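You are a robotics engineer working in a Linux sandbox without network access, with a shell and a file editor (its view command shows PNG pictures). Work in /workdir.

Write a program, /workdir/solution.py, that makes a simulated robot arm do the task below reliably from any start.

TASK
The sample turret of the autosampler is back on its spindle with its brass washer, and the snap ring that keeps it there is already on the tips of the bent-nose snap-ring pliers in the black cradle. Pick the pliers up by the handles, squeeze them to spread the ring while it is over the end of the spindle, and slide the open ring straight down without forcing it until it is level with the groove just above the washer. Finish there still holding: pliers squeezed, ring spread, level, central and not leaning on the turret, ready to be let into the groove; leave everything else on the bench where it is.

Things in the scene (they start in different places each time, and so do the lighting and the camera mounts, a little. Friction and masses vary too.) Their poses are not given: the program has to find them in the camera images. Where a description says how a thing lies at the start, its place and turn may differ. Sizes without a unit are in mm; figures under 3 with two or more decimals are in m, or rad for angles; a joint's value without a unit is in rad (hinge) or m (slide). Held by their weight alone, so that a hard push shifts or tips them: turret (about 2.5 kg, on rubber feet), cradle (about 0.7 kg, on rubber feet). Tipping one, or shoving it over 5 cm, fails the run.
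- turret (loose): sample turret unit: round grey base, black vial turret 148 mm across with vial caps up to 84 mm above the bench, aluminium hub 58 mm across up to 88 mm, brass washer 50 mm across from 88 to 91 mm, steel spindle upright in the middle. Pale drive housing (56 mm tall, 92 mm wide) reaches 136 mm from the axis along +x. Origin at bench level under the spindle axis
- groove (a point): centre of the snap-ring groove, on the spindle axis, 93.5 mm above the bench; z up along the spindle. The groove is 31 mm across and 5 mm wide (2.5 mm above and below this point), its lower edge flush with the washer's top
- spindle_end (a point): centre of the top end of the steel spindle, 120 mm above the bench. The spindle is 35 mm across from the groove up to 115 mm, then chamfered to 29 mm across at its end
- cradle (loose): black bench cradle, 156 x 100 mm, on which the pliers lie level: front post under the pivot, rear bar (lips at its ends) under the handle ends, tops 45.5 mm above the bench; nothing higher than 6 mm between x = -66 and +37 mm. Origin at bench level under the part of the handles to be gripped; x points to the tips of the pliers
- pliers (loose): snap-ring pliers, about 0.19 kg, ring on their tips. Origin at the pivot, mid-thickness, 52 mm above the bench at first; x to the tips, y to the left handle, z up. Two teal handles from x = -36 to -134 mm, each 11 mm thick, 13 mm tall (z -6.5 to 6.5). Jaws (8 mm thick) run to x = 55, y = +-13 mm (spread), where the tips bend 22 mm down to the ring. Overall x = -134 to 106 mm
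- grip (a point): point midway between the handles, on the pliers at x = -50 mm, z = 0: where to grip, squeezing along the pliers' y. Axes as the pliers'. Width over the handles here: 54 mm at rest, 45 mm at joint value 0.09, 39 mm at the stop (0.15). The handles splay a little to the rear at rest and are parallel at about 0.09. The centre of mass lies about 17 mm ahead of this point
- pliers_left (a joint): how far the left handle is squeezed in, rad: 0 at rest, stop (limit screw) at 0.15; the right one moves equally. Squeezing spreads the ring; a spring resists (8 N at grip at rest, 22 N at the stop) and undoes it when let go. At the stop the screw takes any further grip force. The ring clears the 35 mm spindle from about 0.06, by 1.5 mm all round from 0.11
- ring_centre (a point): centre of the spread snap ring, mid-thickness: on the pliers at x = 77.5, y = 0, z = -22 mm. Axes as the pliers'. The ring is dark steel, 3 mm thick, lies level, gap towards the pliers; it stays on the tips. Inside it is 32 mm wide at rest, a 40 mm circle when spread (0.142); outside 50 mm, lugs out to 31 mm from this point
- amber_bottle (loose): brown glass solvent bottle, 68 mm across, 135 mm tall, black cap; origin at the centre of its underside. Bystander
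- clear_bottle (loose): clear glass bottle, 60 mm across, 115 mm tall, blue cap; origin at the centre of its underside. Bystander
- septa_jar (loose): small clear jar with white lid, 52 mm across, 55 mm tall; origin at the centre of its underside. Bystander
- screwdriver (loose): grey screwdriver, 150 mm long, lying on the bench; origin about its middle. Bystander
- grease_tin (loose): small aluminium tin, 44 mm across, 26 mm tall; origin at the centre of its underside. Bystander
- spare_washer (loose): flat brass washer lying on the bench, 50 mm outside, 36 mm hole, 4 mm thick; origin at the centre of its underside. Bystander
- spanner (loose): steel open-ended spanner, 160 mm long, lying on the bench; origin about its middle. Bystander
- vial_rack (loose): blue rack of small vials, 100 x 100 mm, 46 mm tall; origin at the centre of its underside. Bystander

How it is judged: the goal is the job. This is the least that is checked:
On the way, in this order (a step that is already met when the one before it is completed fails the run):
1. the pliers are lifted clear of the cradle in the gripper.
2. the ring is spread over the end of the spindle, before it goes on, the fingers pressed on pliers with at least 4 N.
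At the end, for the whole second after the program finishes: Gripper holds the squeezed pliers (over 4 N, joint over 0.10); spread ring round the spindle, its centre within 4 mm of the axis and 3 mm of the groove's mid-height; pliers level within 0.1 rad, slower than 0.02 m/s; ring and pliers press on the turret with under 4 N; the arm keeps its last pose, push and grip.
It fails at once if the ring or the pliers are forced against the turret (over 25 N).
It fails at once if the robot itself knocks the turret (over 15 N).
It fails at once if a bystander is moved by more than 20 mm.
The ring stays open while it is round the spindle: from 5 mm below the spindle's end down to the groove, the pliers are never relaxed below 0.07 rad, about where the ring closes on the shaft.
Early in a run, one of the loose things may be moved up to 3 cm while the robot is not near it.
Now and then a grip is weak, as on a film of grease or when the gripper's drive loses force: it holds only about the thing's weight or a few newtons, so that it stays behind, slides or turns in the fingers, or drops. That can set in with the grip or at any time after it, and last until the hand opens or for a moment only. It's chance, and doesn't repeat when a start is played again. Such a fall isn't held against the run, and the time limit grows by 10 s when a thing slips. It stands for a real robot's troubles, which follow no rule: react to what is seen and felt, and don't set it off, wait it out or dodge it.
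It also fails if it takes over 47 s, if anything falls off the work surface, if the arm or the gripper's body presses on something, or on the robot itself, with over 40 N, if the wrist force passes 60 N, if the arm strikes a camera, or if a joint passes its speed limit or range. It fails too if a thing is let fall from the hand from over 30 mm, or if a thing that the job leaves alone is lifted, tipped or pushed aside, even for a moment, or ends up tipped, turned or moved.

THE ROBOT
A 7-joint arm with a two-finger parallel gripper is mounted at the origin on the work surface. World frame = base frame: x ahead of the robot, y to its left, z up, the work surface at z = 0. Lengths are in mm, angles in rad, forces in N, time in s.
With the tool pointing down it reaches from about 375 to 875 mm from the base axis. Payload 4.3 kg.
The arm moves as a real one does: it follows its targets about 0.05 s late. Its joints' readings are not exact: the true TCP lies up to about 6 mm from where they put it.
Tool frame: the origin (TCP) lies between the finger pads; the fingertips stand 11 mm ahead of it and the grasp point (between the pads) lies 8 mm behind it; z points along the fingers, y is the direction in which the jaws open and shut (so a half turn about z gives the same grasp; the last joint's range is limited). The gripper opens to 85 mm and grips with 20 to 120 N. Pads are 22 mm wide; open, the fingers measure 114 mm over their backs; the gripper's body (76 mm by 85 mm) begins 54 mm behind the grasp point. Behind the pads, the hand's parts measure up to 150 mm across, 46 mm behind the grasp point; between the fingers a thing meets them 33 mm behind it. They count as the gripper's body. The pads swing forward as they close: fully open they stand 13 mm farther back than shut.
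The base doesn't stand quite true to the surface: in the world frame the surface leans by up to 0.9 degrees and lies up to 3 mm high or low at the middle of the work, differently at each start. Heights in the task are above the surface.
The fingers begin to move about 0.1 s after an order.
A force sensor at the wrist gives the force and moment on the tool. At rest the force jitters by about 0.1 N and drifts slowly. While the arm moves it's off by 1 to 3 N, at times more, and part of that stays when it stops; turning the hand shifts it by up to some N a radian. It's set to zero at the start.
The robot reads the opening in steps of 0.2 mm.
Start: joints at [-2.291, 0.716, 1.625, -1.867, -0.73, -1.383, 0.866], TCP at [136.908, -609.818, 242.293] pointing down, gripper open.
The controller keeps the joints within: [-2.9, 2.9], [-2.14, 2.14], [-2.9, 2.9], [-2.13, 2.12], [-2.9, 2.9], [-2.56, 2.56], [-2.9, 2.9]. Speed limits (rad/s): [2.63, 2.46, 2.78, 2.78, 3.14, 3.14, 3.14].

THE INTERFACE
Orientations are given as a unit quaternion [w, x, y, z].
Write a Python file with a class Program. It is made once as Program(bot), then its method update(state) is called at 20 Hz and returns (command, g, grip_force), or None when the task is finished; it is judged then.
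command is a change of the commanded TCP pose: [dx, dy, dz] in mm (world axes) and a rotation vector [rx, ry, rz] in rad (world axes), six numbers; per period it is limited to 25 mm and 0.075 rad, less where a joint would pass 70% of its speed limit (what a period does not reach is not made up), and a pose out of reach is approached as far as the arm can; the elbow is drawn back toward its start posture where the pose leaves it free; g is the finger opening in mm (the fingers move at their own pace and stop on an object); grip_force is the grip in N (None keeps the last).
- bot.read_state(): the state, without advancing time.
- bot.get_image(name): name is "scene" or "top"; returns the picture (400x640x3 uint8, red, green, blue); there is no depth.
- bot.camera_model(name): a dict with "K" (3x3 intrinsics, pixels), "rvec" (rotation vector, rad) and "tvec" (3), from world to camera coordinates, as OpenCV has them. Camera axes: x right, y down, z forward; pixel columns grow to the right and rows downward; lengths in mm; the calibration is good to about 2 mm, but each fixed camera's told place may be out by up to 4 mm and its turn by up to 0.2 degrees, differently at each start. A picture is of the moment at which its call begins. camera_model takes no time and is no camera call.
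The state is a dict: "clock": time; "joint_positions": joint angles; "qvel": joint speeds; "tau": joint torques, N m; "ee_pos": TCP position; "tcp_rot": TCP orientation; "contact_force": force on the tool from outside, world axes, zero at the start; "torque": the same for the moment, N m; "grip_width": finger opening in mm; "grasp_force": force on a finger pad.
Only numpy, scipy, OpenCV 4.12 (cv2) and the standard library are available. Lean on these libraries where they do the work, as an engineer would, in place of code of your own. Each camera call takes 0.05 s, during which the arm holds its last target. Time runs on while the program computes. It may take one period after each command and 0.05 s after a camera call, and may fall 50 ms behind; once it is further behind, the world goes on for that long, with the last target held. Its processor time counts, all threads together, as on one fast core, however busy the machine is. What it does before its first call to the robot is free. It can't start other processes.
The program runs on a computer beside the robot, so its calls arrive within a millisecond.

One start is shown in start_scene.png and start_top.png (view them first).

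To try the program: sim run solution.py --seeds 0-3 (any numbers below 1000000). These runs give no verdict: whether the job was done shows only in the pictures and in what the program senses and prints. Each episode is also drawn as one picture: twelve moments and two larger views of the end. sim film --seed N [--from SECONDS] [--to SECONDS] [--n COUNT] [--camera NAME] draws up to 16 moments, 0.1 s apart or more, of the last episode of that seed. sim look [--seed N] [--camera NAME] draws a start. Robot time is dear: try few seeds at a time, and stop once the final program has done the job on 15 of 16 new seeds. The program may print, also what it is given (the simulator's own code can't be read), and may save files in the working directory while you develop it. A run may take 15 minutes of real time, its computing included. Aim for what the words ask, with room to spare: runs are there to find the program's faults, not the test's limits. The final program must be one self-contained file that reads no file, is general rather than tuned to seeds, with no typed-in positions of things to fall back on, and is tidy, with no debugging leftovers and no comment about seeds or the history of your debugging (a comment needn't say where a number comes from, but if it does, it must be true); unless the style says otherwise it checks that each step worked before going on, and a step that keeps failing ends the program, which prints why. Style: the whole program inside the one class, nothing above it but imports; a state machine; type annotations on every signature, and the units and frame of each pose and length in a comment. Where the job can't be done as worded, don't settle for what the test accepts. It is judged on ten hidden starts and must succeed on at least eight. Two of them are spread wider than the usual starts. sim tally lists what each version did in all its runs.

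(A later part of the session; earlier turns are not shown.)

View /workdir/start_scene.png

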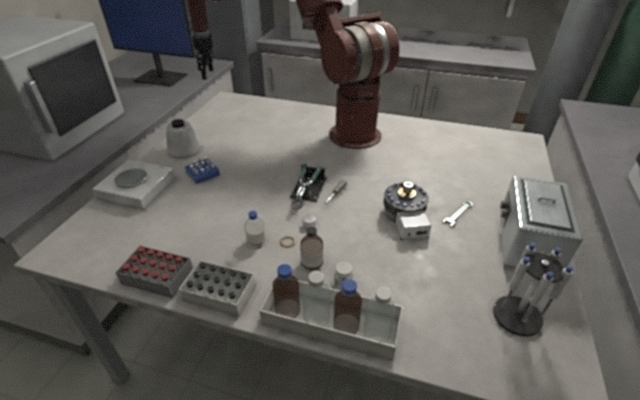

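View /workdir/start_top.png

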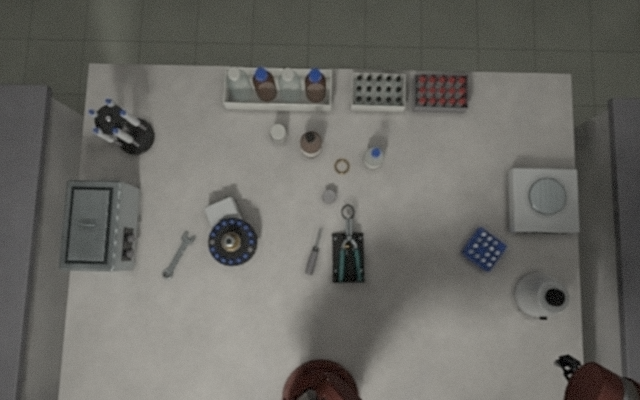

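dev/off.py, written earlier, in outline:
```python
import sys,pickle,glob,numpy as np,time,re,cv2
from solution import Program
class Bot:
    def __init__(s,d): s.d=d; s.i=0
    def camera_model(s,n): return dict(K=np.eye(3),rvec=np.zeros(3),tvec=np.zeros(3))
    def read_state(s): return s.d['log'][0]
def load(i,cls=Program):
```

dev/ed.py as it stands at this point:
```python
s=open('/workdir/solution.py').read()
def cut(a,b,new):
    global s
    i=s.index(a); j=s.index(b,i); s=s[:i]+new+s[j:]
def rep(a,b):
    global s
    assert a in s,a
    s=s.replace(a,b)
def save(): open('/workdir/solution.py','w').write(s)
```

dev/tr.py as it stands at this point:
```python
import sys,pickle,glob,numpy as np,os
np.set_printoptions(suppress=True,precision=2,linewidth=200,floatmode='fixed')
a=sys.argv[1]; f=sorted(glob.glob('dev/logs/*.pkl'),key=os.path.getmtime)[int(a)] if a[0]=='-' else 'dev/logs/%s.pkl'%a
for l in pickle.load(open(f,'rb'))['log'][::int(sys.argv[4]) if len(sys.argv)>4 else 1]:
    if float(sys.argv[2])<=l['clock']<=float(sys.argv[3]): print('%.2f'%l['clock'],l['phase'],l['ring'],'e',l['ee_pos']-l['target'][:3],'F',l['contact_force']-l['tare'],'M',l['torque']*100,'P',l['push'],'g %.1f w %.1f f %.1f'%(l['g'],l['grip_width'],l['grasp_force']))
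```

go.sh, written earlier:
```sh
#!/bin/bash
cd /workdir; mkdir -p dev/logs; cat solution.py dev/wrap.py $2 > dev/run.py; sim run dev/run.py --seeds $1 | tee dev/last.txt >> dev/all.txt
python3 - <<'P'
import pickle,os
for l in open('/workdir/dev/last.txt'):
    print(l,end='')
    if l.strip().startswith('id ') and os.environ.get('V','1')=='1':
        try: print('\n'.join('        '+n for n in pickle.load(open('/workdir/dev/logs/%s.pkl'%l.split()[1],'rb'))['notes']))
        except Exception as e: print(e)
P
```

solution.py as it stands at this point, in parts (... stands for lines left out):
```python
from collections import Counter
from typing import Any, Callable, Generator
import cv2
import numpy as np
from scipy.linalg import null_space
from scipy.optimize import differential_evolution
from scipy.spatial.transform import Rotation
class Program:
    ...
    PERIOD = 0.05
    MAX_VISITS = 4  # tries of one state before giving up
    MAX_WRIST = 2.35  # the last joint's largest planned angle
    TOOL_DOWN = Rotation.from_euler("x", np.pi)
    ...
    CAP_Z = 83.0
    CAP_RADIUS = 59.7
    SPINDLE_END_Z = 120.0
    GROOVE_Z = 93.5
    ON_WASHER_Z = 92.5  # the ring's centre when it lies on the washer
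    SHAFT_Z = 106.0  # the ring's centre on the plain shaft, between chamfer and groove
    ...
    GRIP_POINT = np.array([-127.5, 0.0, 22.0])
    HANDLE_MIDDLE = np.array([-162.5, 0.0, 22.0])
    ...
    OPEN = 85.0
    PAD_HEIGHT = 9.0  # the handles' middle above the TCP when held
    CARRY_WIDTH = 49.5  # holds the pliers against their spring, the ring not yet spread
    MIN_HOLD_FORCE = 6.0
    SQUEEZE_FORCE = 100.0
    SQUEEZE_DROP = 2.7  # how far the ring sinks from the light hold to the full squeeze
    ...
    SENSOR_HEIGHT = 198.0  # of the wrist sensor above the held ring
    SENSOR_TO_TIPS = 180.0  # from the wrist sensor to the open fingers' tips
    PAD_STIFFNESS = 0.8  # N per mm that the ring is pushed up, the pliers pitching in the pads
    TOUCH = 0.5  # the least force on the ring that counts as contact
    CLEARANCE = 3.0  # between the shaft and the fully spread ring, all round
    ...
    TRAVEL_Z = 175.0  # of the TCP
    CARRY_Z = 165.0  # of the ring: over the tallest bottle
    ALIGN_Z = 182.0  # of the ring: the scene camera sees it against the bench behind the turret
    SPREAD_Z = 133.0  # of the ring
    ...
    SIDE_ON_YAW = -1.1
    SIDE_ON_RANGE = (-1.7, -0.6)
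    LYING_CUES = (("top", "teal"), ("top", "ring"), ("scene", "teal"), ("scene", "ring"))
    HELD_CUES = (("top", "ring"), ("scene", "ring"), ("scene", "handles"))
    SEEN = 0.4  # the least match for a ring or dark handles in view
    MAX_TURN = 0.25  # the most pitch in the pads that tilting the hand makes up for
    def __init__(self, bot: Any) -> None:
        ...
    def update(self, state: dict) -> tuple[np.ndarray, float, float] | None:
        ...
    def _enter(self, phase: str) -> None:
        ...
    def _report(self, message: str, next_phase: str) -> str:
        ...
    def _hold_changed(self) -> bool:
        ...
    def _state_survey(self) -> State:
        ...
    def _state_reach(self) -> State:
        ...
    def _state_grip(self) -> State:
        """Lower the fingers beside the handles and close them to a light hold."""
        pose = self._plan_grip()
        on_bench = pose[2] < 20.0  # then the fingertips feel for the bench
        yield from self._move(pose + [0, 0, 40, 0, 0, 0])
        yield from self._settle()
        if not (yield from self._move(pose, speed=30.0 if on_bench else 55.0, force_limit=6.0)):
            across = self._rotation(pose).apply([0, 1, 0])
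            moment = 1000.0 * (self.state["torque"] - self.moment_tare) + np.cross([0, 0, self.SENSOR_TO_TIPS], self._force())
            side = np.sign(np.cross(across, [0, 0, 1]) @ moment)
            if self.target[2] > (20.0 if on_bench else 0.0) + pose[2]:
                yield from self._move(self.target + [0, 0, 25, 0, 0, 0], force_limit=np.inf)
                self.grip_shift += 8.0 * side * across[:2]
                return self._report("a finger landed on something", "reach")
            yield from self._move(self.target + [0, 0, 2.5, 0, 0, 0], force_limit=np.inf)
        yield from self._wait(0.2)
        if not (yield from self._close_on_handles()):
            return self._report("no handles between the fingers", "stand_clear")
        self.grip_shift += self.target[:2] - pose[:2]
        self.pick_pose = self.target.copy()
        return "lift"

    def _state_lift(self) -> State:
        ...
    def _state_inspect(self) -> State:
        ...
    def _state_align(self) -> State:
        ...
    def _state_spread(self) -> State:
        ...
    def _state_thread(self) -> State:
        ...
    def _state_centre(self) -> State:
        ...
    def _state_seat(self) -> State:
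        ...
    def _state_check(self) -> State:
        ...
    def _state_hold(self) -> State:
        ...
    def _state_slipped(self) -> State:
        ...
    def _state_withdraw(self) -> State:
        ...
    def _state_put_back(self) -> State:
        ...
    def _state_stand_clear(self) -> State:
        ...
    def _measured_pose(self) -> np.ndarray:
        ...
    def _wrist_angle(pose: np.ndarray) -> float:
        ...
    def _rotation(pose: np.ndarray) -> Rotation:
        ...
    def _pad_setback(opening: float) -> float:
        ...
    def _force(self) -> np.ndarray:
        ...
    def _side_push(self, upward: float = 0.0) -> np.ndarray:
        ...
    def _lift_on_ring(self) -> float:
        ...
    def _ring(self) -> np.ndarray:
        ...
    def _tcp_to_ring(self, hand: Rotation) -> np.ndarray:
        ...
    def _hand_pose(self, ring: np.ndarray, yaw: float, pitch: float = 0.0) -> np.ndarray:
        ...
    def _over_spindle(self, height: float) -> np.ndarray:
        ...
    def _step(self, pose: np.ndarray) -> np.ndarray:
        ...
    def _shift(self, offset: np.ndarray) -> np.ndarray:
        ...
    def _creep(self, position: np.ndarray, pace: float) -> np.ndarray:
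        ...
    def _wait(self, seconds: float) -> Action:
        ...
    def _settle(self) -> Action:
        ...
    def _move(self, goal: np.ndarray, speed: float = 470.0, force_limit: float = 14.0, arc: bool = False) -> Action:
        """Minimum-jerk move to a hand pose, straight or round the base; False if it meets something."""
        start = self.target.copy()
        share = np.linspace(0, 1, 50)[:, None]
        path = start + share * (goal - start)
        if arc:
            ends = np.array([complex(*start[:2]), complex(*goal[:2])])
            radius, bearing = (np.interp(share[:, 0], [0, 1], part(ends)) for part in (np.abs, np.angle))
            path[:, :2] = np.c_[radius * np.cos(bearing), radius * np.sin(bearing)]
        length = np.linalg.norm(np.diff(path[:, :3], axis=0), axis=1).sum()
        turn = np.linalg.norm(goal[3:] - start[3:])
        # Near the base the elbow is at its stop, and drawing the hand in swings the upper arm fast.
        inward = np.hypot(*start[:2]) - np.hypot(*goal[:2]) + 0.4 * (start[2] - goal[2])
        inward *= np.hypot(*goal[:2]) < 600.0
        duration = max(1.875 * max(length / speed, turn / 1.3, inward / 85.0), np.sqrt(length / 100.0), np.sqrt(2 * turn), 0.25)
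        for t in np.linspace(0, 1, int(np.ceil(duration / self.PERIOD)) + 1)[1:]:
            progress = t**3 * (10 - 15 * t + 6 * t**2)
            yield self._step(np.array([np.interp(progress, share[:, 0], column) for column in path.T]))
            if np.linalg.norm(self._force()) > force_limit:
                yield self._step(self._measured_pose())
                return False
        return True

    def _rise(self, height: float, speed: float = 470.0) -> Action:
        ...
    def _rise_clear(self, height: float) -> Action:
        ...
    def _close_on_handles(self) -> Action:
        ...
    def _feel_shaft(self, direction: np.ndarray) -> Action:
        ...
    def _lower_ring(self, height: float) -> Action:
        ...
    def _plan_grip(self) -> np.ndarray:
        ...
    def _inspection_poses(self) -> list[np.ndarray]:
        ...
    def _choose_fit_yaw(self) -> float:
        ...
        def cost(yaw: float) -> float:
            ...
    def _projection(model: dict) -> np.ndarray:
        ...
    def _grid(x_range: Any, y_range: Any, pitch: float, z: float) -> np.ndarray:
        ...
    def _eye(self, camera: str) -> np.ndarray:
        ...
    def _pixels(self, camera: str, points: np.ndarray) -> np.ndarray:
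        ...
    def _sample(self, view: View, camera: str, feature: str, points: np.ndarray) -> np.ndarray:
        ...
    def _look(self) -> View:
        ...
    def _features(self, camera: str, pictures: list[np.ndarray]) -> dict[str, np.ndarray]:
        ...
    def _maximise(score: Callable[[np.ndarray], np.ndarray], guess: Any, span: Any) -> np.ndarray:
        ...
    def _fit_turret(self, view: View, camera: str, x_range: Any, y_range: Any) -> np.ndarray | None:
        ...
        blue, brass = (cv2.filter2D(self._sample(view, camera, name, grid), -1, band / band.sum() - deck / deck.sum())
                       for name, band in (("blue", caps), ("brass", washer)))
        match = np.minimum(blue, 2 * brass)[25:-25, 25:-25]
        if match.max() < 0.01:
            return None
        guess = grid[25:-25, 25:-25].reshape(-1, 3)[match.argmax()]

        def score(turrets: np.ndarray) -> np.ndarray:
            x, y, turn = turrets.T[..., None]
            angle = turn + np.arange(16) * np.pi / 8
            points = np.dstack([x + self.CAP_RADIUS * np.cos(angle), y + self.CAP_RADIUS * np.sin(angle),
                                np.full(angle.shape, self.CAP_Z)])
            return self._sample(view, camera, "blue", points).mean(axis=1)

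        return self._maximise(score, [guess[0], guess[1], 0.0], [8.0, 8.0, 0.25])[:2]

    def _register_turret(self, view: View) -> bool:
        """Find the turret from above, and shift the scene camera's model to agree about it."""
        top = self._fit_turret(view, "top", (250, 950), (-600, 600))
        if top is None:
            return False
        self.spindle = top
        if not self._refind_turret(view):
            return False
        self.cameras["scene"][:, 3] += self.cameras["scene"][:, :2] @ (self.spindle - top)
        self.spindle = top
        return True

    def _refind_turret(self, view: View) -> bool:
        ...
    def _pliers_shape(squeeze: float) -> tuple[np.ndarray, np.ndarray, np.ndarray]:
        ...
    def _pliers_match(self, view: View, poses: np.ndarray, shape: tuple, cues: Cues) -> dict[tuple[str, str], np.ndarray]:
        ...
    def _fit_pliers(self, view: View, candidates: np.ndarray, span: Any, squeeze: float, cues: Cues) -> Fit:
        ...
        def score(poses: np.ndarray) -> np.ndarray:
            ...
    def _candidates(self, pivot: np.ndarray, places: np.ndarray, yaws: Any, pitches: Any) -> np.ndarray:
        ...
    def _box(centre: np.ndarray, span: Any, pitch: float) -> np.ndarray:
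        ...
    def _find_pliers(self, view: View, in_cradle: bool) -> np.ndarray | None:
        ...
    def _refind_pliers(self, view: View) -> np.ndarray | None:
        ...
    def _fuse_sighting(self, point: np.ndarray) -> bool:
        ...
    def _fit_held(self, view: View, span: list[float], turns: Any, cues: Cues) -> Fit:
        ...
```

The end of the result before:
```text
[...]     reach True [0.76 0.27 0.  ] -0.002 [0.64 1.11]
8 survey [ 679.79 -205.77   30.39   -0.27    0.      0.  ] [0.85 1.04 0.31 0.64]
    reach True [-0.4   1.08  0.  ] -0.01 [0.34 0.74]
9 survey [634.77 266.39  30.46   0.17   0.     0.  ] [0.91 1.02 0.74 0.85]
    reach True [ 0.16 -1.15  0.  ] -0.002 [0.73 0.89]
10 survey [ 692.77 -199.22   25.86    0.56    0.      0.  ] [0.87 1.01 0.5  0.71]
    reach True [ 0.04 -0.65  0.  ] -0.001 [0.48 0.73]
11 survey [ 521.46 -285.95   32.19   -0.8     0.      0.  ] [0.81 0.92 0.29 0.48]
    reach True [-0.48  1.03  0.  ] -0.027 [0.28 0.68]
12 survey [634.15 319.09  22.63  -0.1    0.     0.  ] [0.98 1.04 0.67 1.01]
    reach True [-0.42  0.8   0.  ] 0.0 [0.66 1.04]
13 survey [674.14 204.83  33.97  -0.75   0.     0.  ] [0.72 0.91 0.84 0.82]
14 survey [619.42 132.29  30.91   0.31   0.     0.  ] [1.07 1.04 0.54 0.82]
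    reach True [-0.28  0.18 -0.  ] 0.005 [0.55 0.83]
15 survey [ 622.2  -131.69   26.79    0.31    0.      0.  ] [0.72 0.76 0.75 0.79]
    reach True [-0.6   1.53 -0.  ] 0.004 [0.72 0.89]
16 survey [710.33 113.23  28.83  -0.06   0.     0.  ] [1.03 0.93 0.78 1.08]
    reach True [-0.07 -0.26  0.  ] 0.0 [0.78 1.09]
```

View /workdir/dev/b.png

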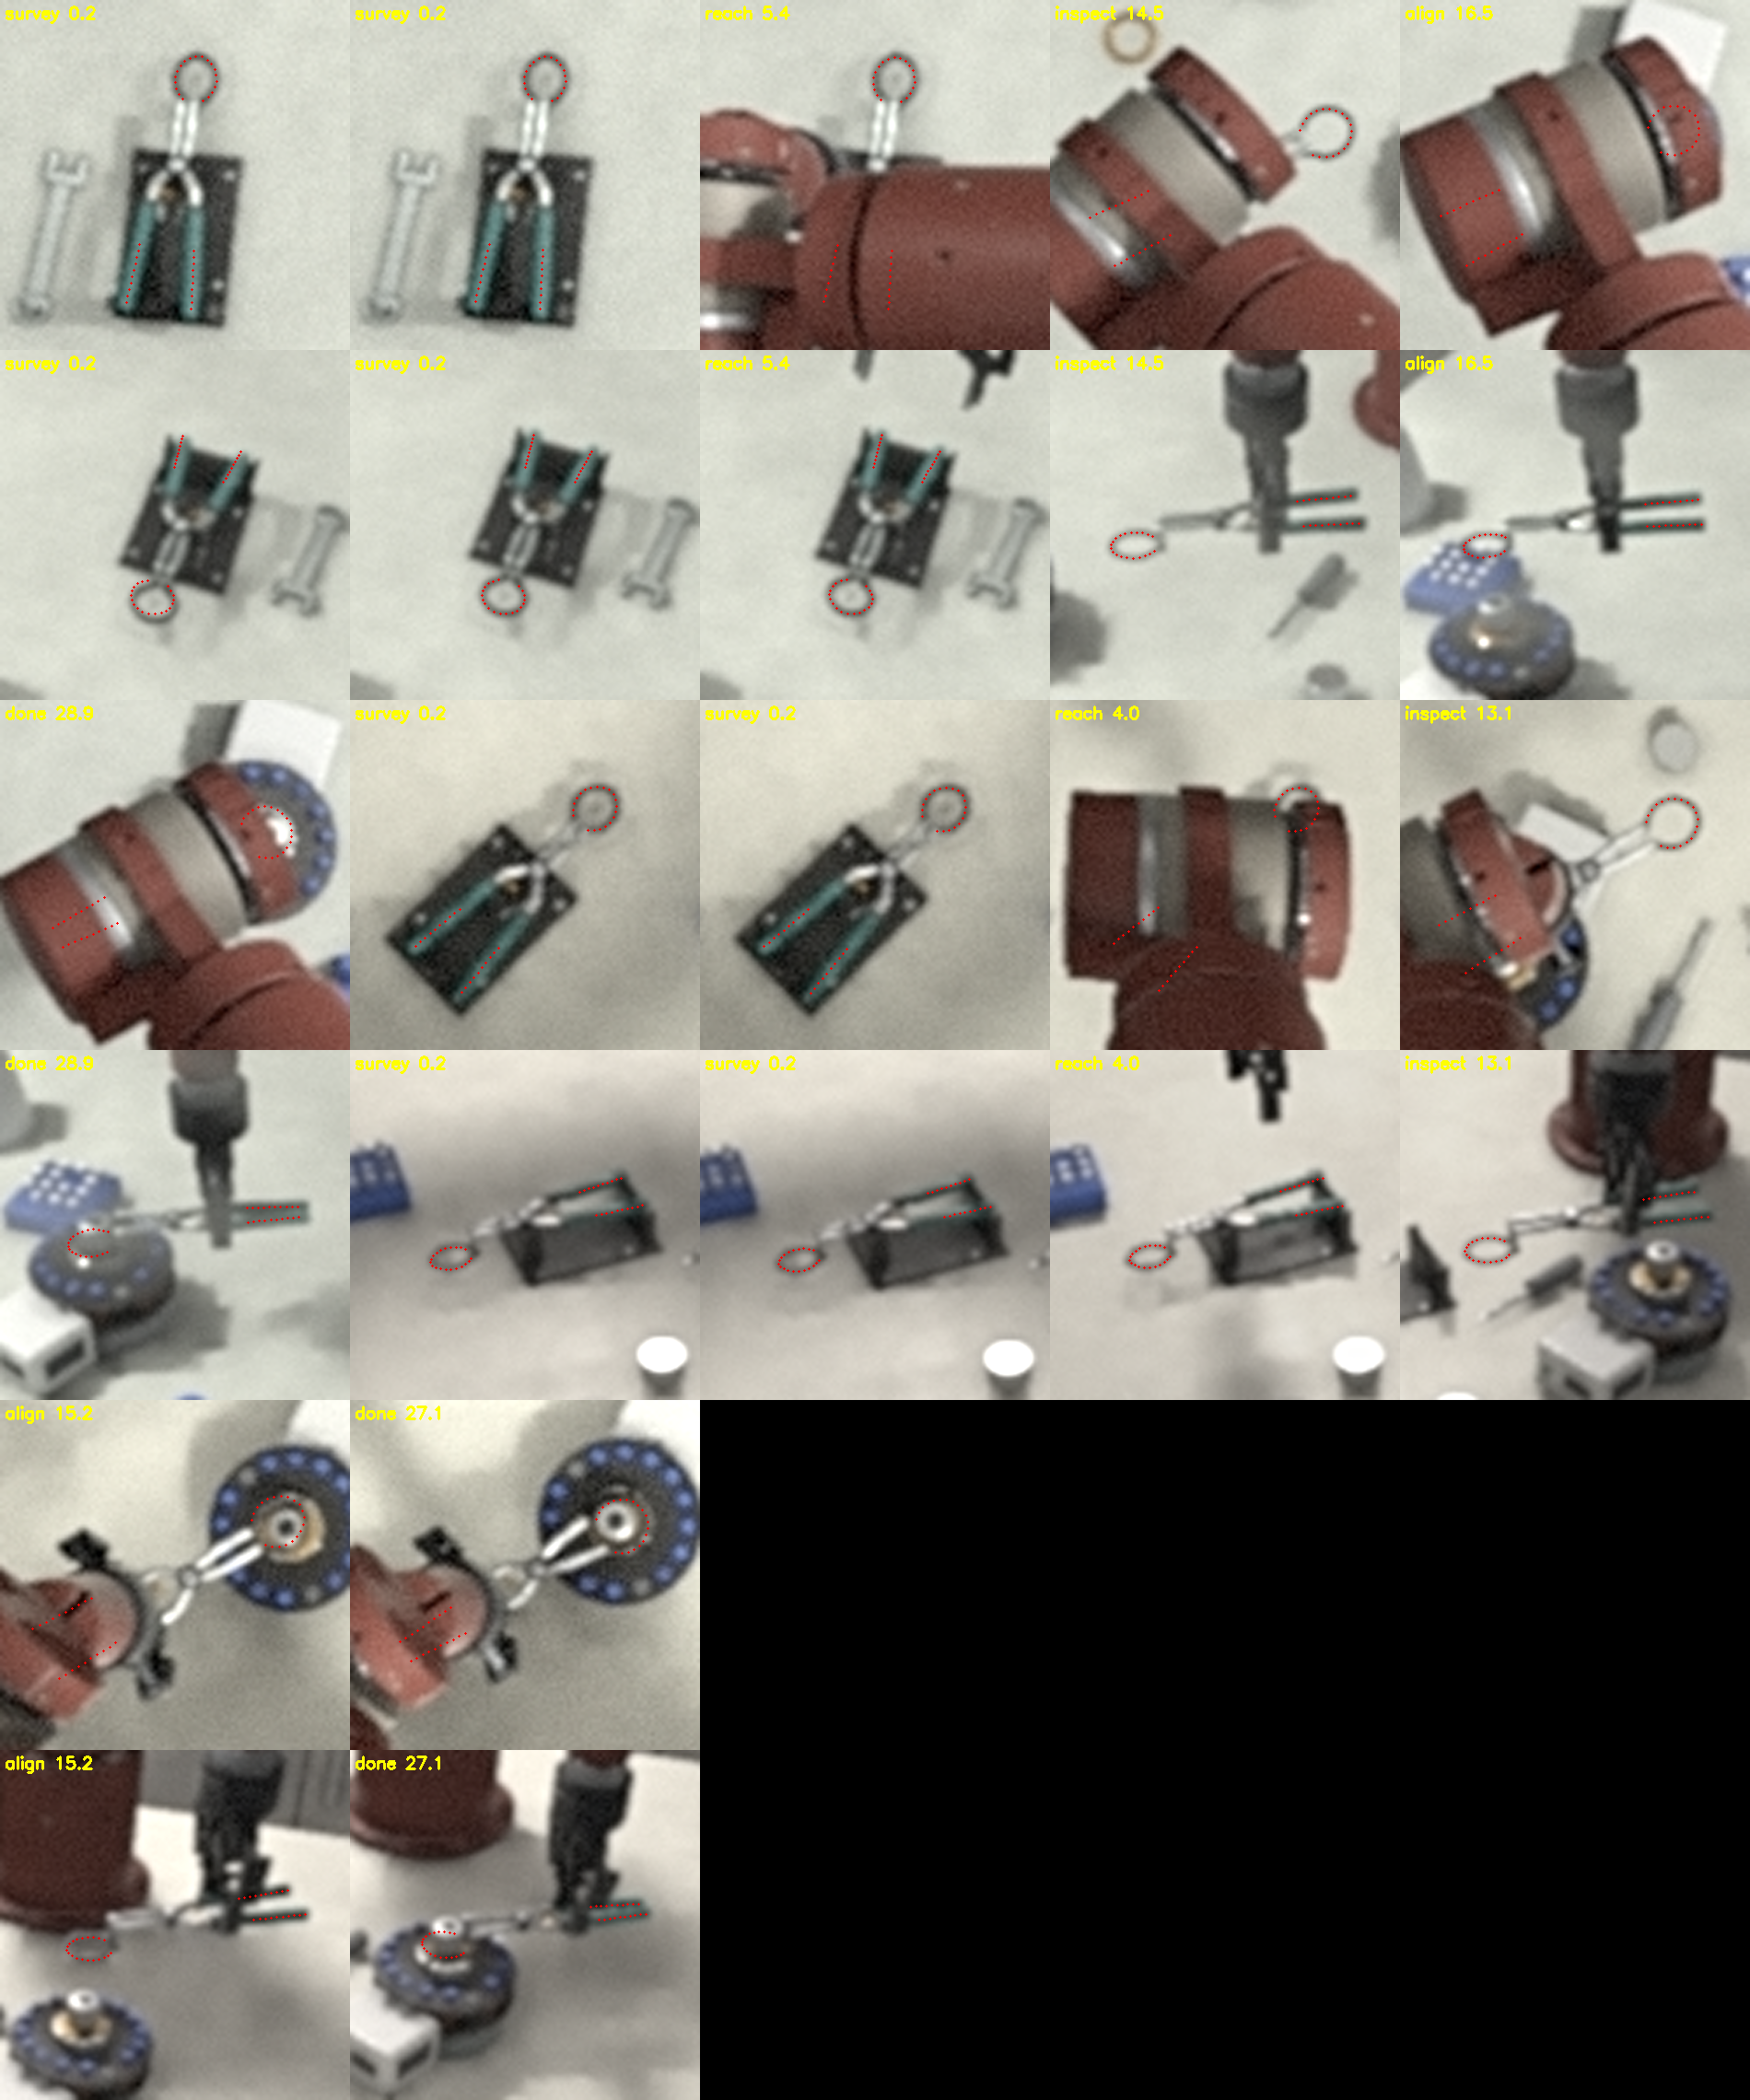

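```bash
cd /workdir; cat > dev/off3.py <<'E'
import sys; sys.path.insert(0,'dev')
from off import *
for sd,i in ids.items():
    d,p=load(i); v={s[1]:p._features(s[1],s[3]) for s in d['shots'][:2]}; ok=p._register_turret(v)
    print(sd,p.spindle,np.linalg.lstsq(p.cameras['scene'][:,:2],p.cameras['scene'][:,3]-d['cam0']['scene'][:,3],rcond=None)[0])
E
python3 dev/off3.py > dev/o1.txt
python3 - <<'E'
import sys; sys.path.insert(0,'dev')
from ed import *
cut('''        def score(turrets''','''    def _register_turret''','''        def blue_on_circle(turrets: np.ndarray, circle: float) -> np.ndarray:
            x, y, turn = turrets.T[..., None]
            angle = turn + np.arange(16) * np.pi / 8
            points = np.dstack([x + circle * np.cos(angle), y + circle * np.sin(angle), np.full(angle.shape, self.CAP_Z)])
            return self._sample(view, camera, "blue", points)

        # Caps with some other blue thing next to them in the picture are left out.
        turns = np.array([[guess[0], guess[1], turn] for turn in (-0.25, 0.0, 0.25)])
        clean = blue_on_circle(turns, 90.0).max(axis=0) < 0.6 * np.median(blue_on_circle(turns, self.CAP_RADIUS)) + 0.02
        if clean.sum() < 6:
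            return None
        return self._maximise(lambda turrets: blue_on_circle(turrets, self.CAP_RADIUS)[:, clean].mean(axis=1),
                              turns[1], [8.0, 8.0, 0.25])[:2]

''')
save()
E
python3 dev/off3.py > dev/o2.txt; paste dev/o1.txt dev/o2.txt
```

```text
1 [ 582.93 -217.26] [ 9.64 -4.52]	1 [ 582.93 -217.26] [ 9.64 -4.52]
0 [619.45 118.96] [-17.53  -2.74]	0 [619.45 118.96] [-17.53  -2.74]
2 [435.57 210.92] [-2.6   3.42]	2 [435.57 210.92] [-2.6   3.42]
3 [ 491.9  -244.35] [9.28 5.72]	3 [ 491.9  -244.35] [9.28 5.72]
4 [685.66 192.66] [-3.6   1.16]	4 [685.66 192.66] [-3.6   1.16]
5 [ 576.88 -209.82] [ 6.95 -1.66]	5 [ 576.88 -209.82] [ 6.95 -1.66]
6 [621.46 220.52] [0.43 0.67]	6 [621.46 220.52] [0.43 0.67]
7 [ 569.03 -196.51] [-0.66  3.92]	7 [ 569.03 -196.51] [-0.66  3.92]
8 [545.31 168.63] [6.79 1.06]	8 [545.31 168.63] [6.79 1.06]
9 [ 414.9  -234.84] [-3.97  3.55]	9 [ 414.9  -234.84] [-3.97  3.55]
10 [596.09 162.47] [0.08 3.29]	10 [596.09 162.47] [0.08 3.29]
11 [408.59  94.96] [ 7.25 -1.41]	11 [408.59  94.96] [ 7.25 -1.41]
12 [ 605.85 -340.05] [-2.74 -4.25]	12 [ 605.85 -340.05] [ 0.36 -1.17]
13 [ 494.28 -170.49] [-1.64  2.23]	13 [ 494.28 -170.49] [-1.64  2.23]
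14 [ 589.59 -269.59] [ 3.28 -0.38]	14 [ 589.59 -269.59] [ 3.28 -0.38]
15 [512.74 303.9 ] [ 4.84 -1.38]	15 [512.74 303.9 ] [ 4.84 -1.38]
16 [ 445.16 -281.37] [2.39 9.41]	16 [ 445.16 -281.37] [2.39 9.41]
```

```bash
cd /workdir; inj(){ cat > dev/inj.py <<E

Logged = Program
class Program(Logged):
    n=0
    def update(s,st):
        r=super().update(st)
        if s.n or s.phase=='$1': s.n+=1
        if r is not None and $2<s.n<=$2+$3: r=(r[0],$4,r[2])
        return r
E
dev/go.sh $5 dev/inj.py | grep -v -e drawn -e printed | cut -c1-200; }
inj inspect 22 10 66.0 13; inj inspect 22 4 55.0 3
```

```text
seed 13: ran (44.35 s, 0.95 s of it while the program computed)
  peaks (forces smoothed over 0.04 s; joint_speed as a share of its limit): {'wrist_N': 19.56, 'joint_speed': 0.51}
    id 223321_15788
        0.00 -> survey w 85.4 f 0.0 off [0. 0. 0.] ring [ 164.73 -734.03  228.82] sp [0. 0.] yaw 0.00
        0.25   fit [674.21 206.92  30.  ] [-74.4   0.    0. ] d [674.21 206.92  30.  ] [0.72 0.95]
        0.25   fit [674.14 204.83  33.97] [-75.17   0.     0.  ] d [674.14 204.83  33.97] [0.72 0.91 0.84 0.82]
        0.25 -> reach w 84.9 f 0.0 off [0. 0. 0.] ring [ 164.73 -734.02  228.82] sp [ 494.28 -170.49] yaw 0.00
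        5.31   fit [674.76 203.26  33.97] [-76.34   0.     0.  ] d [ 0.62 -1.57  0.  ] [0.88 0.55]
        5.31 -> grip w 84.9 f 0.0 off [0. 0. 0.] ring [674.6  204.3  162.53] sp [ 494.28 -170.49] yaw 0.00
        10.53 -> lift w 49.6 f 12.0 off [0. 0. 0.] ring [674.17 204.24  34.72] sp [ 494.28 -170.49] yaw 0.00
        11.68 -> inspect w 49.6 f 11.4 off [0. 0. 0.] ring [673.93 203.66 163.3 ] sp [ 494.28 -170.49] yaw 0.00
        13.22 -> slipped w 55.7 f 0.0 off [0. 0. 0.] ring [641.85 103.73 163.78] sp [ 488.36 -198.  ] yaw -1.10
        13.97 -> stand_clear w 49.4 f 0.0 off [0. 0. 0.] ring [630.63  77.61 164.15] sp [ 488.36 -198.  ] yaw -1.10
        16.37 -> survey w 84.9 f 0.0 off [0. 0. 0.] ring [ 623.16 -289.76  227.29] sp [ 488.36 -198.  ] yaw -1.10
        16.62   fit [631.81  86.53  30.  ] [-65.98   0.     0.  ] d [ -42.33 -118.3    -3.97] [0.58 1.06]
        16.62   fit [635.74  86.73   5.79] [-67.54  -9.48   1.23] d [ -38.4  -118.1   -28.18] [0.59 1.02 0.66 1.03]
        16.62 -> reach w 84.9 f 0.0 off [0. 0. 0.] ring [ 621.47 -291.39  226.98] sp [ 488.36 -198.  ] yaw -1.10
        19.00   fit [636.2   85.73   5.79] [-67.62  -9.48   0.  ] d [ 0.47 -1.   -0.  ] [0.66 1.05]
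        19.00 -> grip w 84.9 f 0.0 off [0. 0. 0.] ring [634.79  87.37 174.15] sp [ 488.36 -198.  ] yaw -1.10
        25.51 -> lift w 49.6 f 11.8 off [0. 0. 0.] ring [635.98  86.13  10.59] sp [ 488.36 -198.  ] yaw -1.10
        26.81 -> inspect w 49.6 f 11.6 off [0. 0. 0.] ring [635.5   85.51 175.94] sp [ 488.36 -198.  ] yaw -1.10
        28.46   fit [581.51  -8.38 159.5 ] [-110.26    1.8     0.  ] d [ 1.09  2.89 -6.31] [0.99 0.8  1.03]
        28.46 -> align w 49.6 f 11.6 off [ 1.29  2.5  -3.93] ring [581.51  -8.38 159.5 ] sp [ 487.79 -198.46] yaw -1.10
        30.99   fit [ 487.04 -197.29  182.56] [-109.96    0.46    0.  ] d [-0.44  1.23 -0.  ] [0.72 0.98]
        30.99 -> spread w 49.6 f 11.6 off [ 1.14  2.84 -3.96] ring [ 487.33 -198.18  182.52] sp [ 487.49 -197.78] yaw -1.10
        33.25 -> thread w 35.7 f 101.2 off [ 1.14  2.84 -6.66] ring [ 487.52 -197.62  130.69] sp [ 487.49 -197.78] yaw -1.10
        35.70 -> centre w 35.7 f 101.2 off [ 1.14  2.84 -6.66] ring [ 487.83 -198.11  106.77] sp [ 487.49 -197.78] yaw -1.10
        39.50 -> seat w 35.7 f 101.1 off [-0.31  2.88 -6.66] ring [ 487.6  -198.27  106.  ] sp [ 487.49 -197.78] yaw -1.10
        41.30 -> hold w 35.7 f 101.3 off [-0.31  2.88 -6.99] ring [ 487.47 -198.11   91.62] sp [ 487.49 -197.78] yaw -1.10
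        42.75 -> done w 35.7 f 101.1 off [-0.31  2.88 -6.99] ring [ 487.61 -198.15   93.62] sp [ 487.49 -197.78] yaw -1.10
        42.95   fit [ 491.54 -202.12   93.62] [-110.01    0.31    0.  ] d [ 3.93 -3.96 -0.  ] [1.18]
    14.0 s, slipped: the pliers have dropped
    42.8 s, hold: the ring is held spread, level with the groove
1 run
seed 3: ran (42.77 s, 0.97 s of it while the program computed)
  peaks (forces smoothed over 0.04 s; joint_speed as a share of its limit): {'wrist_N': 13.19, 'joint_speed': 0.48}
    id 223436_18015
        0.00 -> survey w 85.4 f 0.0 off [0. 0. 0.] ring [ 164.75 -734.02  228.81] sp [0. 0.] yaw 0.00
        0.25   fit [560.23 222.03  30.  ] [-33.06   0.     0.  ] d [560.23 222.03  30.  ] [0.99 1.1 ]
        0.25   fit [559.77 220.27  36.09] [-33.51   0.     0.  ] d [559.77 220.27  36.09] [0.99 1.08 0.83 0.76]
        0.25 -> reach w 84.9 f 0.0 off [0. 0. 0.] ring [ 164.74 -734.02  228.83] sp [ 491.9  -244.35] yaw 0.00
        4.95   fit [559.51 219.19  36.09] [-34.97   0.     0.  ] d [-0.25 -1.08  0.  ] [0.81 0.75]
        4.95 -> grip w 84.9 f 0.0 off [0. 0. 0.] ring [558.99 218.81 161.66] sp [ 491.9  -244.35] yaw 0.00
        10.27 -> lift w 49.6 f 11.5 off [0. 0. 0.] ring [560.5  223.07  37.52] sp [ 491.9  -244.35] yaw 0.00
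        11.42 -> inspect w 49.6 f 11.5 off [0. 0. 0.] ring [561.56 222.88 164.76] sp [ 491.9  -244.35] yaw 0.00
        12.95 -> slipped w 54.5 f 2.9 off [0. 0. 0.] ring [549.31 -64.84 165.39] sp [ 511.99 -252.33] yaw -1.10
        13.70 -> stand_clear w 49.4 f 0.0 off [0. 0. 0.] ring [539.61 -91.03 165.27] sp [ 511.99 -252.33] yaw -1.10
        16.05 -> survey w 84.9 f 0.0 off [0. 0. 0.] ring [ 526.23 -451.99  230.88] sp [ 511.99 -252.33] yaw -1.10
        16.30   fit [527.76 -96.37  30.  ] [-117.62    0.      0.  ] d [ -32.01 -316.64   -6.09] [0.81 1.18]
        16.30   fit [529.98 -97.81   5.82] [-118.7   -10.63    2.19] d [ -29.79 -318.08  -30.27] [0.84 1.18 0.69 0.9 ]
        16.30 -> reach w 84.9 f 0.0 off [0. 0. 0.] ring [ 524.48 -446.34  228.02] sp [ 511.99 -252.33] yaw -1.10
        18.94   fit [530.22 -97.61   5.81] [-118.25  -10.63    0.  ] d [ 0.25  0.2  -0.01] [0.69 0.88]
        18.94 -> grip w 84.9 f 0.0 off [0. 0. 0.] ring [529.62 -98.64 176.06] sp [ 511.99 -252.33] yaw -1.10
        25.52 -> lift w 49.6 f 11.6 off [0. 0. 0.] ring [530.73 -97.74   6.37] sp [ 511.99 -252.33] yaw -1.10
        26.88 -> inspect w 49.6 f 11.4 off [0. 0. 0.] ring [531.28 -97.81 177.98] sp [ 511.99 -252.33] yaw -1.10
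        28.47   fit [540.69 -88.9  164.21] [-109.91    2.16    0.  ] d [-0.42  0.4  -1.71] [1.11 0.76 0.47]
        28.47 -> align w 49.6 f 11.4 off [-0.16 -0.05  1.13] ring [540.69 -88.9  164.21] sp [ 512.23 -252.05] yaw -1.10
        30.36   fit [ 509.9  -252.71  182.9 ] [-110.12    0.29    0.  ] d [-1.81  0.4  -0.  ] [0.63 0.89]
        30.36 -> spread w 49.6 f 11.4 off [-0.39  0.21  1.53] ring [ 511.48 -252.84  183.29] sp [ 512.94 -251.56] yaw -1.10
        32.63 -> thread w 35.7 f 101.3 off [-0.39  0.21 -1.17] ring [ 513.22 -251.79  130.94] sp [ 512.94 -251.56] yaw -1.10
        35.08 -> centre w 35.7 f 101.3 off [-0.39  0.21 -1.17] ring [ 512.83 -251.49  106.71] sp [ 512.94 -251.56] yaw -1.10
        38.38 -> seat w 35.7 f 101.2 off [ 0.22 -0.1  -1.17] ring [ 512.42 -251.44  105.93] sp [ 512.94 -251.56] yaw -1.10
        40.33 -> hold w 35.7 f 101.3 off [ 0.22 -0.1  -0.54] ring [ 512.88 -251.5    91.81] sp [ 512.94 -251.56] yaw -1.10
        41.18 -> done w 35.7 f 101.1 off [ 0.22 -0.1  -0.54] ring [ 512.15 -251.68   93.33] sp [ 512.94 -251.56] yaw -1.10
        41.38   fit [ 516.09 -255.62   93.31] [-109.95    0.29    0.  ] d [ 4.01 -3.96 -0.  ] [0.95]
    13.7 s, slipped: the pliers have dropped
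    41.2 s, hold: the ring is held spread, level with the groove
1 run
```

```bash
cd /workdir; python3 dev/tr.py 223321_15788 21.8 25.6 2 | cut -c1-170; sim film --seed 13 --from 12.5 --to 27 --n 12
```

```text
21.86 grip [635.92  86.54  20.95] e [ 0.19 -0.18  3.19] F [-0.06 -0.10  0.08] M [ 3.95  5.70 -0.46] P [-0.03 -0.00] g 85.0 w 84.9 f 0.0
21.96 grip [635.73  86.50  17.88] e [-0.01 -0.24  3.14] F [-0.18  0.49  0.80] M [ 3.60  6.17 -0.83] P [-0.05 -0.02] g 85.0 w 84.9 f 0.0
22.06 grip [635.48  86.45  14.71] e [-0.28 -0.30  2.96] F [ 0.36  0.24 -0.01] M [ 4.24  5.33 -0.39] P [-0.01  0.01] g 85.0 w 84.9 f 0.0
22.16 grip [635.18  86.37  11.59] e [-0.59 -0.40  2.72] F [ 0.34 -0.12 -0.50] M [ 3.67  5.30 -1.48] P [-0.01 -0.02] g 85.0 w 84.9 f 0.0
22.26 grip [634.89  86.28   8.62] e [-0.90 -0.50  2.44] F [-0.01  0.48  0.42] M [ 5.18  6.04 -0.25] P [-0.04  0.06] g 85.0 w 84.9 f 0.0
22.36 grip [634.60  86.22   5.86] e [-1.20 -0.59  2.12] F [0.35 0.30 0.21] M [ 4.84  6.05 -0.53] P [-0.04  0.04] g 85.0 w 84.9 f 0.0
22.46 grip [634.30  86.13   3.36] e [-1.52 -0.70  1.75] F [-0.27  0.11  0.40] M [ 4.16  5.37 -0.69] P [-0.01  0.01] g 85.0 w 84.9 f 0.0
22.56 grip [634.60  86.20   1.40] e [-1.19 -0.60  1.55] F [-0.51  0.60  0.12] M [ 4.18  5.39 -1.25] P [-0.01  0.01] g 85.0 w 84.9 f 0.0
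22.66 grip [635.40  86.42  -0.01] e [-0.36 -0.34  1.47] F [-0.45  0.09 -0.17] M [ 3.54  4.69 -0.10] P [ 0.02 -0.02] g 85.0 w 84.9 f 0.0
22.76 grip [635.76  86.56  -1.24] e [ 0.01 -0.19  1.26] F [-0.03  0.48 -0.30] M [ 4.04  5.27 -1.21] P [-0.01  0.00] g 85.0 w 84.9 f 0.0
22.86 grip [635.74  86.54  -2.23] e [0.00 0.00 0.00] F [-0.26  0.59  7.14] M [-20.15  21.00  -2.49] P [-0.80 -1.22] g 85.0 w 84.9 f 3.3
22.96 grip [635.86  86.61  -2.39] e [ 0.08  0.03 -1.01] F [-4.18  0.08 19.73] M [-56.87  93.11 -13.78] P [-4.44 -3.07] g 85.0 w 84.9 f 9.8
23.06 grip [635.87  86.62  -2.35] e [ 0.08  0.02 -2.54] F [-4.04 -1.28 17.92] M [-75.46  91.31 -15.97] P [-4.35 -4.01] g 85.0 w 84.9 f 9.0
23.16 grip [635.90  86.75  -1.88] e [-0.00  0.02 -2.17] F [-0.15  0.13  0.16] M [ 3.77  4.65 -0.50] P [ 0.03 -0.01] g 85.0 w 84.9 f 0.0
23.26 grip [635.71  86.62  -1.40] e [-0.12 -0.02 -1.63] F [-0.59  0.28  0.04] M [ 3.68  5.42 -0.99] P [-0.01 -0.01] g 85.0 w 84.9 f 0.0
23.36 grip [635.80  86.91  -0.89] e [-0.02  0.28 -1.68] F [-0.21  0.31 -0.40] M [ 3.93  6.25 -0.76] P [-0.06 -0.00] g 83.5 w 84.9 f 0.0
23.46 grip [635.74  87.50   0.02] e [-0.18  0.74 -1.89] F [-0.09 -0.39 -0.38] M [ 4.41  5.91 -0.81] P [-0.04  0.02] g 80.5 w 84.9 f 0.0
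23.56 grip [635.53  88.29   1.70] e [-0.43  1.48 -1.25] F [-0.60  0.61  0.17] M [ 4.39  6.29 -0.06] P [-0.06  0.02] g 77.5 w 82.1 f 0.0
23.66 grip [635.94  88.65   3.54] e [-0.04  1.82 -0.46] F [ 0.13 -0.32 -0.69] M [4.11 4.88 0.39] P [0.01 0.01] g 74.5 w 79.1 f 0.0
23.76 grip [636.23  87.72   4.88] e [ 0.33  1.00 -0.12] F [ 0.04  0.11 -0.20] M [ 2.96  4.69 -0.02] P [ 0.02 -0.05] g 71.5 w 76.1 f 0.0
23.86 grip [636.17  86.76   5.65] e [0.39 0.18 0.08] F [-0.70 -0.03 -0.35] M [ 3.81  5.06 -0.45] P [ 0.01 -0.01] g 69.5 w 73.1 f 0.0
23.96 grip [636.11  86.46   6.10] e [0.47 0.06 0.01] F [-0.66  0.19 -0.02] M [3.91 4.32 0.72] P [ 0.04 -0.00] g 67.5 w 70.5 f 0.0
24.06 grip [635.97  86.42   6.44] e [ 0.34  0.02 -0.13] F [-0.23  0.23 -0.58] M [3.48 4.51 0.29] P [ 0.03 -0.02] g 65.5 w 68.4 f 0.0
24.16 grip [635.92  86.13   6.97] e [ 0.31 -0.24 -0.14] F [-1.02  0.40 -0.19] M [2.55 4.49 0.12] P [ 0.03 -0.07] g 63.5 w 66.6 f 0.0
24.26 grip [635.91  86.23   7.57] e [ 0.26 -0.18 -0.05] F [-0.34  0.31 -0.37] M [ 3.12  4.74 -0.13] P [ 0.02 -0.04] g 61.5 w 64.5 f 0.0
24.36 grip [635.98  86.51   8.07] e [0.33 0.08 0.03] F [-0.16  0.31 -0.18] M [ 3.39  4.22 -0.54] P [ 0.05 -0.03] g 59.5 w 62.6 f 0.0
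24.46 grip [636.02  86.38   8.57] e [ 0.38 -0.02  0.19] F [-0.47  0.27  0.09] M [3.89 4.59 0.17] P [ 0.03 -0.00] g 58.0 w 60.6 f 0.0
24.56 grip [636.03  86.21   8.95] e [ 0.42 -0.16  0.34] F [-0.32  0.01 -0.05] M [ 3.49  5.18 -0.19] P [-0.00 -0.02] g 57.0 w 58.5 f 0.0
24.66 grip [636.06  86.21   9.15] e [ 0.44 -0.18  0.33] F [-0.17  0.08  0.01] M [ 3.58  4.54 -0.87] P [ 0.03 -0.02] g 56.0 w 57.5 f 0.0
24.76 grip [635.98  86.19   9.25] e [ 0.45 -0.07  0.24] F [-0.52 -0.28 -0.18] M [-0.42  6.42 -0.21] P [-0.06 -0.22] g 55.0 w 56.6 f 0.1
24.86 grip [635.93  86.24   9.40] e [0.49 0.08 0.22] F [-0.71 -0.05 -0.07] M [0.68 5.15 0.31] P [ 0.00 -0.17] g 54.0 w 55.4 f 0.1
24.96 grip [635.77  86.18   9.67] e [0.38 0.08 0.34] F [-0.51  0.55 -0.99] M [ 3.05  6.51 -0.26] P [-0.07 -0.05] g 53.0 w 54.5 f 0.4
25.06 grip [635.93  86.17   9.99] e [0.52 0.04 0.44] F [-0.47  0.35 -1.80] M [ 4.58  7.23 -0.13] P [-0.10  0.03] g 52.0 w 53.6 f 8.1
25.16 grip [635.97  86.17  10.15] e [0.55 0.04 0.41] F [-0.53  0.14 -1.59] M [ 4.16  6.08 -0.14] P [-0.05  0.01] g 51.0 w 52.7 f 9.0
25.26 grip [635.92  86.18  10.25] e [0.51 0.06 0.35] F [-0.44  0.24 -1.51] M [ 4.51  6.71 -0.23] P [-0.08  0.03] g 50.0 w 51.7 f 9.9
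25.36 grip [635.94  86.16  10.41] e [0.53 0.04 0.43] F [-0.48  0.26 -1.26] M [5.53 7.15 0.36] P [-0.10  0.08] g 49.5 w 50.8 f 10.8
25.46 grip [635.97  86.14  10.57] e [0.57 0.04 0.58] F [-0.29  0.09 -0.74] M [5.07 7.90 0.07] P [-0.14  0.06] g 49.5 w 49.6 f 11.8
25.56 lift [635.97  86.14  10.58] e [ 0.57  0.03 -0.08] F [-0.55  0.14 -1.01] M [ 5.25  8.26 -0.61] P [-0.16  0.06] g 49.5 w 49.6 f 11.8
picture: /workdir/pics/part_1_13.png
```

View /workdir/pics/part_1_13.png

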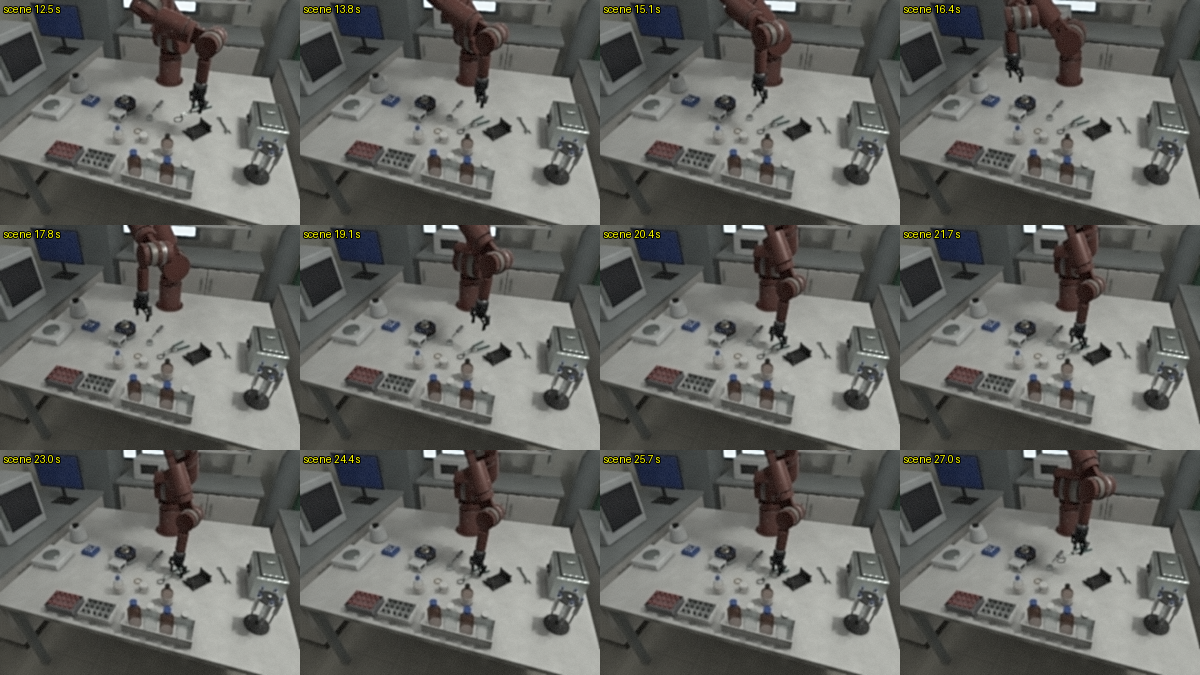

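```bash
cd /workdir; python3 - <<'E'
import sys; sys.path.insert(0,'dev')
from ed import *
rep("[0, 0, 40, 0, 0, 0])","[0, 0, 32, 0, 0, 0])")
rep("speed=30.0 if on_bench else 55.0","speed=24.0 if on_bench else 50.0")
rep('''                yield self._step(self._measured_pose())
''','''                yield self._step(self._measured_pose() + np.r_[self._force() / np.linalg.norm(self._force()), 0, 0, 0])
''')
rep("self.target + [0, 0, 2.5, 0, 0, 0]","self.target + [0, 0, 1.5, 0, 0, 0]")
save()
E
inj(){ cat > dev/inj.py <<E

Logged = Program
class Program(Logged):
    n=0
    def update(s,st):
        r=super().update(st)
        if s.n or s.phase=='$1': s.n+=1
        if r is not None and $2<s.n<=$2+$3: r=(r[0],$4,r[2])
        return r
E
dev/go.sh $5 dev/inj.py | grep -v -e drawn -e printed | cut -c1-200; }
inj inspect 22 2 54.5 7; inj lift 0 14 57.0 0
```

```text
seed 7: ran (28.72 s, 0.68 s of it while the program computed)
  peaks (forces smoothed over 0.04 s; joint_speed as a share of its limit): {'wrist_N': 6.05, 'joint_speed': 0.41}
    id 223568_20874
        0.00 -> survey w 85.4 f 0.0 off [0. 0. 0.] ring [ 164.73 -734.01  228.81] sp [0. 0.] yaw 0.00
        0.25   fit [647.38 218.88  30.  ] [-1.38  0.    0.  ] d [647.38 218.88  30.  ] [1.02 1.07]
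        0.25   fit [646.34 217.67  36.12] [-1.63  0.    0.  ] d [646.34 217.67  36.12] [1.02 1.06 0.61 1.08]
        0.25 -> reach w 84.9 f 0.0 off [0. 0. 0.] ring [ 164.74 -734.02  228.83] sp [ 569.03 -196.51] yaw 0.00
        4.80   fit [647.18 217.83  36.12] [-1.99  0.    0.  ] d [0.84 0.17 0.  ] [0.64 1.1 ]
        4.80 -> grip w 84.9 f 0.0 off [0. 0. 0.] ring [646.59 217.1  162.28] sp [ 569.03 -196.51] yaw 0.00
        10.01 -> lift w 49.6 f 11.0 off [0. 0. 0.] ring [646.77 220.23  37.16] sp [ 569.03 -196.51] yaw 0.00
        11.16 -> inspect w 49.6 f 11.0 off [0. 0. 0.] ring [647.11 221.35 164.48] sp [ 569.03 -196.51] yaw 0.00
        12.68 -> slipped w 54.1 f 7.6 off [0. 0. 0.] ring [618.   -30.09 163.32] sp [ 555.7  -203.48] yaw -1.10
        13.38 -> withdraw w 49.6 f 11.0 off [0. 0. 0.] ring [609.97 -50.14 165.33] sp [ 555.7  -203.48] yaw -1.10
        13.38 -> inspect w 49.6 f 11.0 off [0. 0. 0.] ring [609.97 -50.14 165.33] sp [ 555.7  -203.48] yaw -1.10
        14.31   fit [613.57 -51.32 157.58] [-110.15    7.9     0.  ] d [ 3.46 -0.79 -8.02] [1.11 0.91 0.71]
        14.31 -> align w 49.6 f 11.0 off [ 4.43 -2.71  2.1 ] ring [613.57 -51.32 157.58] sp [ 555.64 -203.52] yaw -1.10
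        16.55   fit [ 553.31 -202.8   182.1 ] [-109.97   -0.36    0.  ] d [-1.87  0.87 -0.  ] [0.8  0.59]
        16.55 -> spread w 49.6 f 11.0 off [ 4.16 -2.33  2.46] ring [ 554.9  -203.29  182.47] sp [ 555.66 -203.63] yaw -1.10
        18.80 -> thread w 35.7 f 100.5 off [ 4.16 -2.33 -0.24] ring [ 555.24 -204.05  130.62] sp [ 555.66 -203.63] yaw -1.10
        21.25 -> centre w 35.7 f 100.4 off [ 4.16 -2.33 -0.24] ring [ 556.33 -203.46  106.81] sp [ 555.66 -203.63] yaw -1.10
        24.10 -> seat w 35.7 f 100.5 off [ 5.35 -2.84 -0.24] ring [ 556.72 -204.01  106.56] sp [ 555.66 -203.63] yaw -1.10
        26.10 -> hold w 35.7 f 100.6 off [ 5.35 -2.84  0.43] ring [ 556.32 -203.46   91.67] sp [ 555.66 -203.63] yaw -1.10
        27.15 -> done w 35.7 f 100.3 off [ 5.35 -2.84  0.43] ring [ 555.44 -203.57   93.45] sp [ 555.66 -203.63] yaw -1.10
        27.35   fit [ 555.56 -203.55   93.48] [-110.01   -1.08    0.  ] d [ 0.13  0.03 -0.  ] [0.69]
    13.4 s, slipped: the pliers have moved in the fingers
    27.1 s, hold: the ring is held spread, level with the groove
1 run
seed 0: ran (34.7 s, 0.6 s of it while the program computed)
  peaks (forces smoothed over 0.04 s; joint_speed as a share of its limit): {'wrist_N': 8.72, 'joint_speed': 0.5}
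    id 223647_22709
        0.00 -> survey w 85.4 f 0.0 off [0. 0. 0.] ring [ 164.72 -734.03  228.82] sp [0. 0.] yaw 0.00
        0.25   fit [ 631.05 -230.24   30.  ] [5.2 0.  0. ] d [ 631.05 -230.24   30.  ] [1.   0.97]
        0.25   fit [ 632.34 -231.74   28.37] [4.43 0.   0.  ] d [ 632.34 -231.74   28.37] [0.99 0.9  0.58 0.53]
        0.25 -> reach w 84.9 f 0.0 off [0. 0. 0.] ring [ 164.72 -734.03  228.83] sp [619.45 118.96] yaw 0.00
        2.93   fit [ 633.7  -234.03   28.37] [3.28 0.   0.  ] d [ 1.36 -2.29  0.  ] [0.58 0.69]
        2.93 -> grip w 84.9 f 0.0 off [0. 0. 0.] ring [ 632.27 -229.49  161.31] sp [619.45 118.96] yaw 0.00
        8.15 -> lift w 49.6 f 11.3 off [0. 0. 0.] ring [ 631.78 -230.02   29.59] sp [619.45 118.96] yaw 0.00
        9.35 -> slipped w 49.4 f 0.0 off [0. 0. 0.] ring [ 633.23 -231.08  164.26] sp [619.45 118.96] yaw 0.00
        9.75 -> reach w 49.4 f 0.0 off [0. 0. 0.] ring [ 632.76 -230.44  162.49] sp [619.45 118.96] yaw 0.00
        10.20   fit [ 634.14 -231.16   28.37] [5.31 0.   0.  ] d [1.79 0.58 0.  ] [0.58 0.7 ]
        10.20 -> grip w 84.9 f 0.0 off [0. 0. 0.] ring [ 632.52 -230.49  162.41] sp [619.45 118.96] yaw 0.00
        15.25 -> lift w 49.6 f 11.3 off [0. 0. 0.] ring [ 632.06 -229.89   28.9 ] sp [619.45 118.96] yaw 0.00
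        16.45 -> inspect w 49.6 f 11.3 off [0. 0. 0.] ring [ 632.43 -229.11  163.67] sp [619.45 118.96] yaw 0.00
        19.31   fit [501.49 114.47 165.72] [-109.96    3.84    0.  ] d [11.19  4.48  0.17] [1.12 0.86 0.86]
        19.31 -> align w 49.6 f 11.3 off [11.62  3.63  5.15] ring [501.49 114.47 165.72] sp [622.5  102.12] yaw -1.10
        21.96   fit [624.33  98.83 182.37] [-109.83   -0.32    0.  ] d [ 1.62 -3.4  -0.  ] [0.81 1.01]
        21.96 -> spread w 49.6 f 11.3 off [11.92  2.62  4.89] ring [623.01 101.22 182.11] sp [622.87 102.22] yaw -1.10
        24.32 -> thread w 36.2 f 99.3 off [11.92  2.62  2.19] ring [623.02 102.1  130.71] sp [622.87 102.22] yaw -1.10
        26.77 -> centre w 36.2 f 99.3 off [11.92  2.62  2.19] ring [622.85 102.13 106.7 ] sp [622.87 102.22] yaw -1.10
        30.67 -> seat w 36.2 f 99.8 off [12.35  2.35  2.19] ring [622.57 102.36 105.58] sp [622.87 102.22] yaw -1.10
        32.27 -> hold w 36.2 f 99.9 off [12.35  2.35  0.4 ] ring [622.88 102.16  91.62] sp [622.87 102.22] yaw -1.10
        33.12 -> done w 36.2 f 99.6 off [12.35  2.35  0.4 ] ring [622.23 102.96  93.29] sp [622.87 102.22] yaw -1.10
        33.32   fit [618.4  100.39  93.29] [-109.92   -1.49    0.  ] d [-3.86 -1.64 -0.  ] [0.93]
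    9.8 s, slipped: the pliers stayed behind
    33.1 s, hold: the ring is held spread, level with the groove
1 run
```

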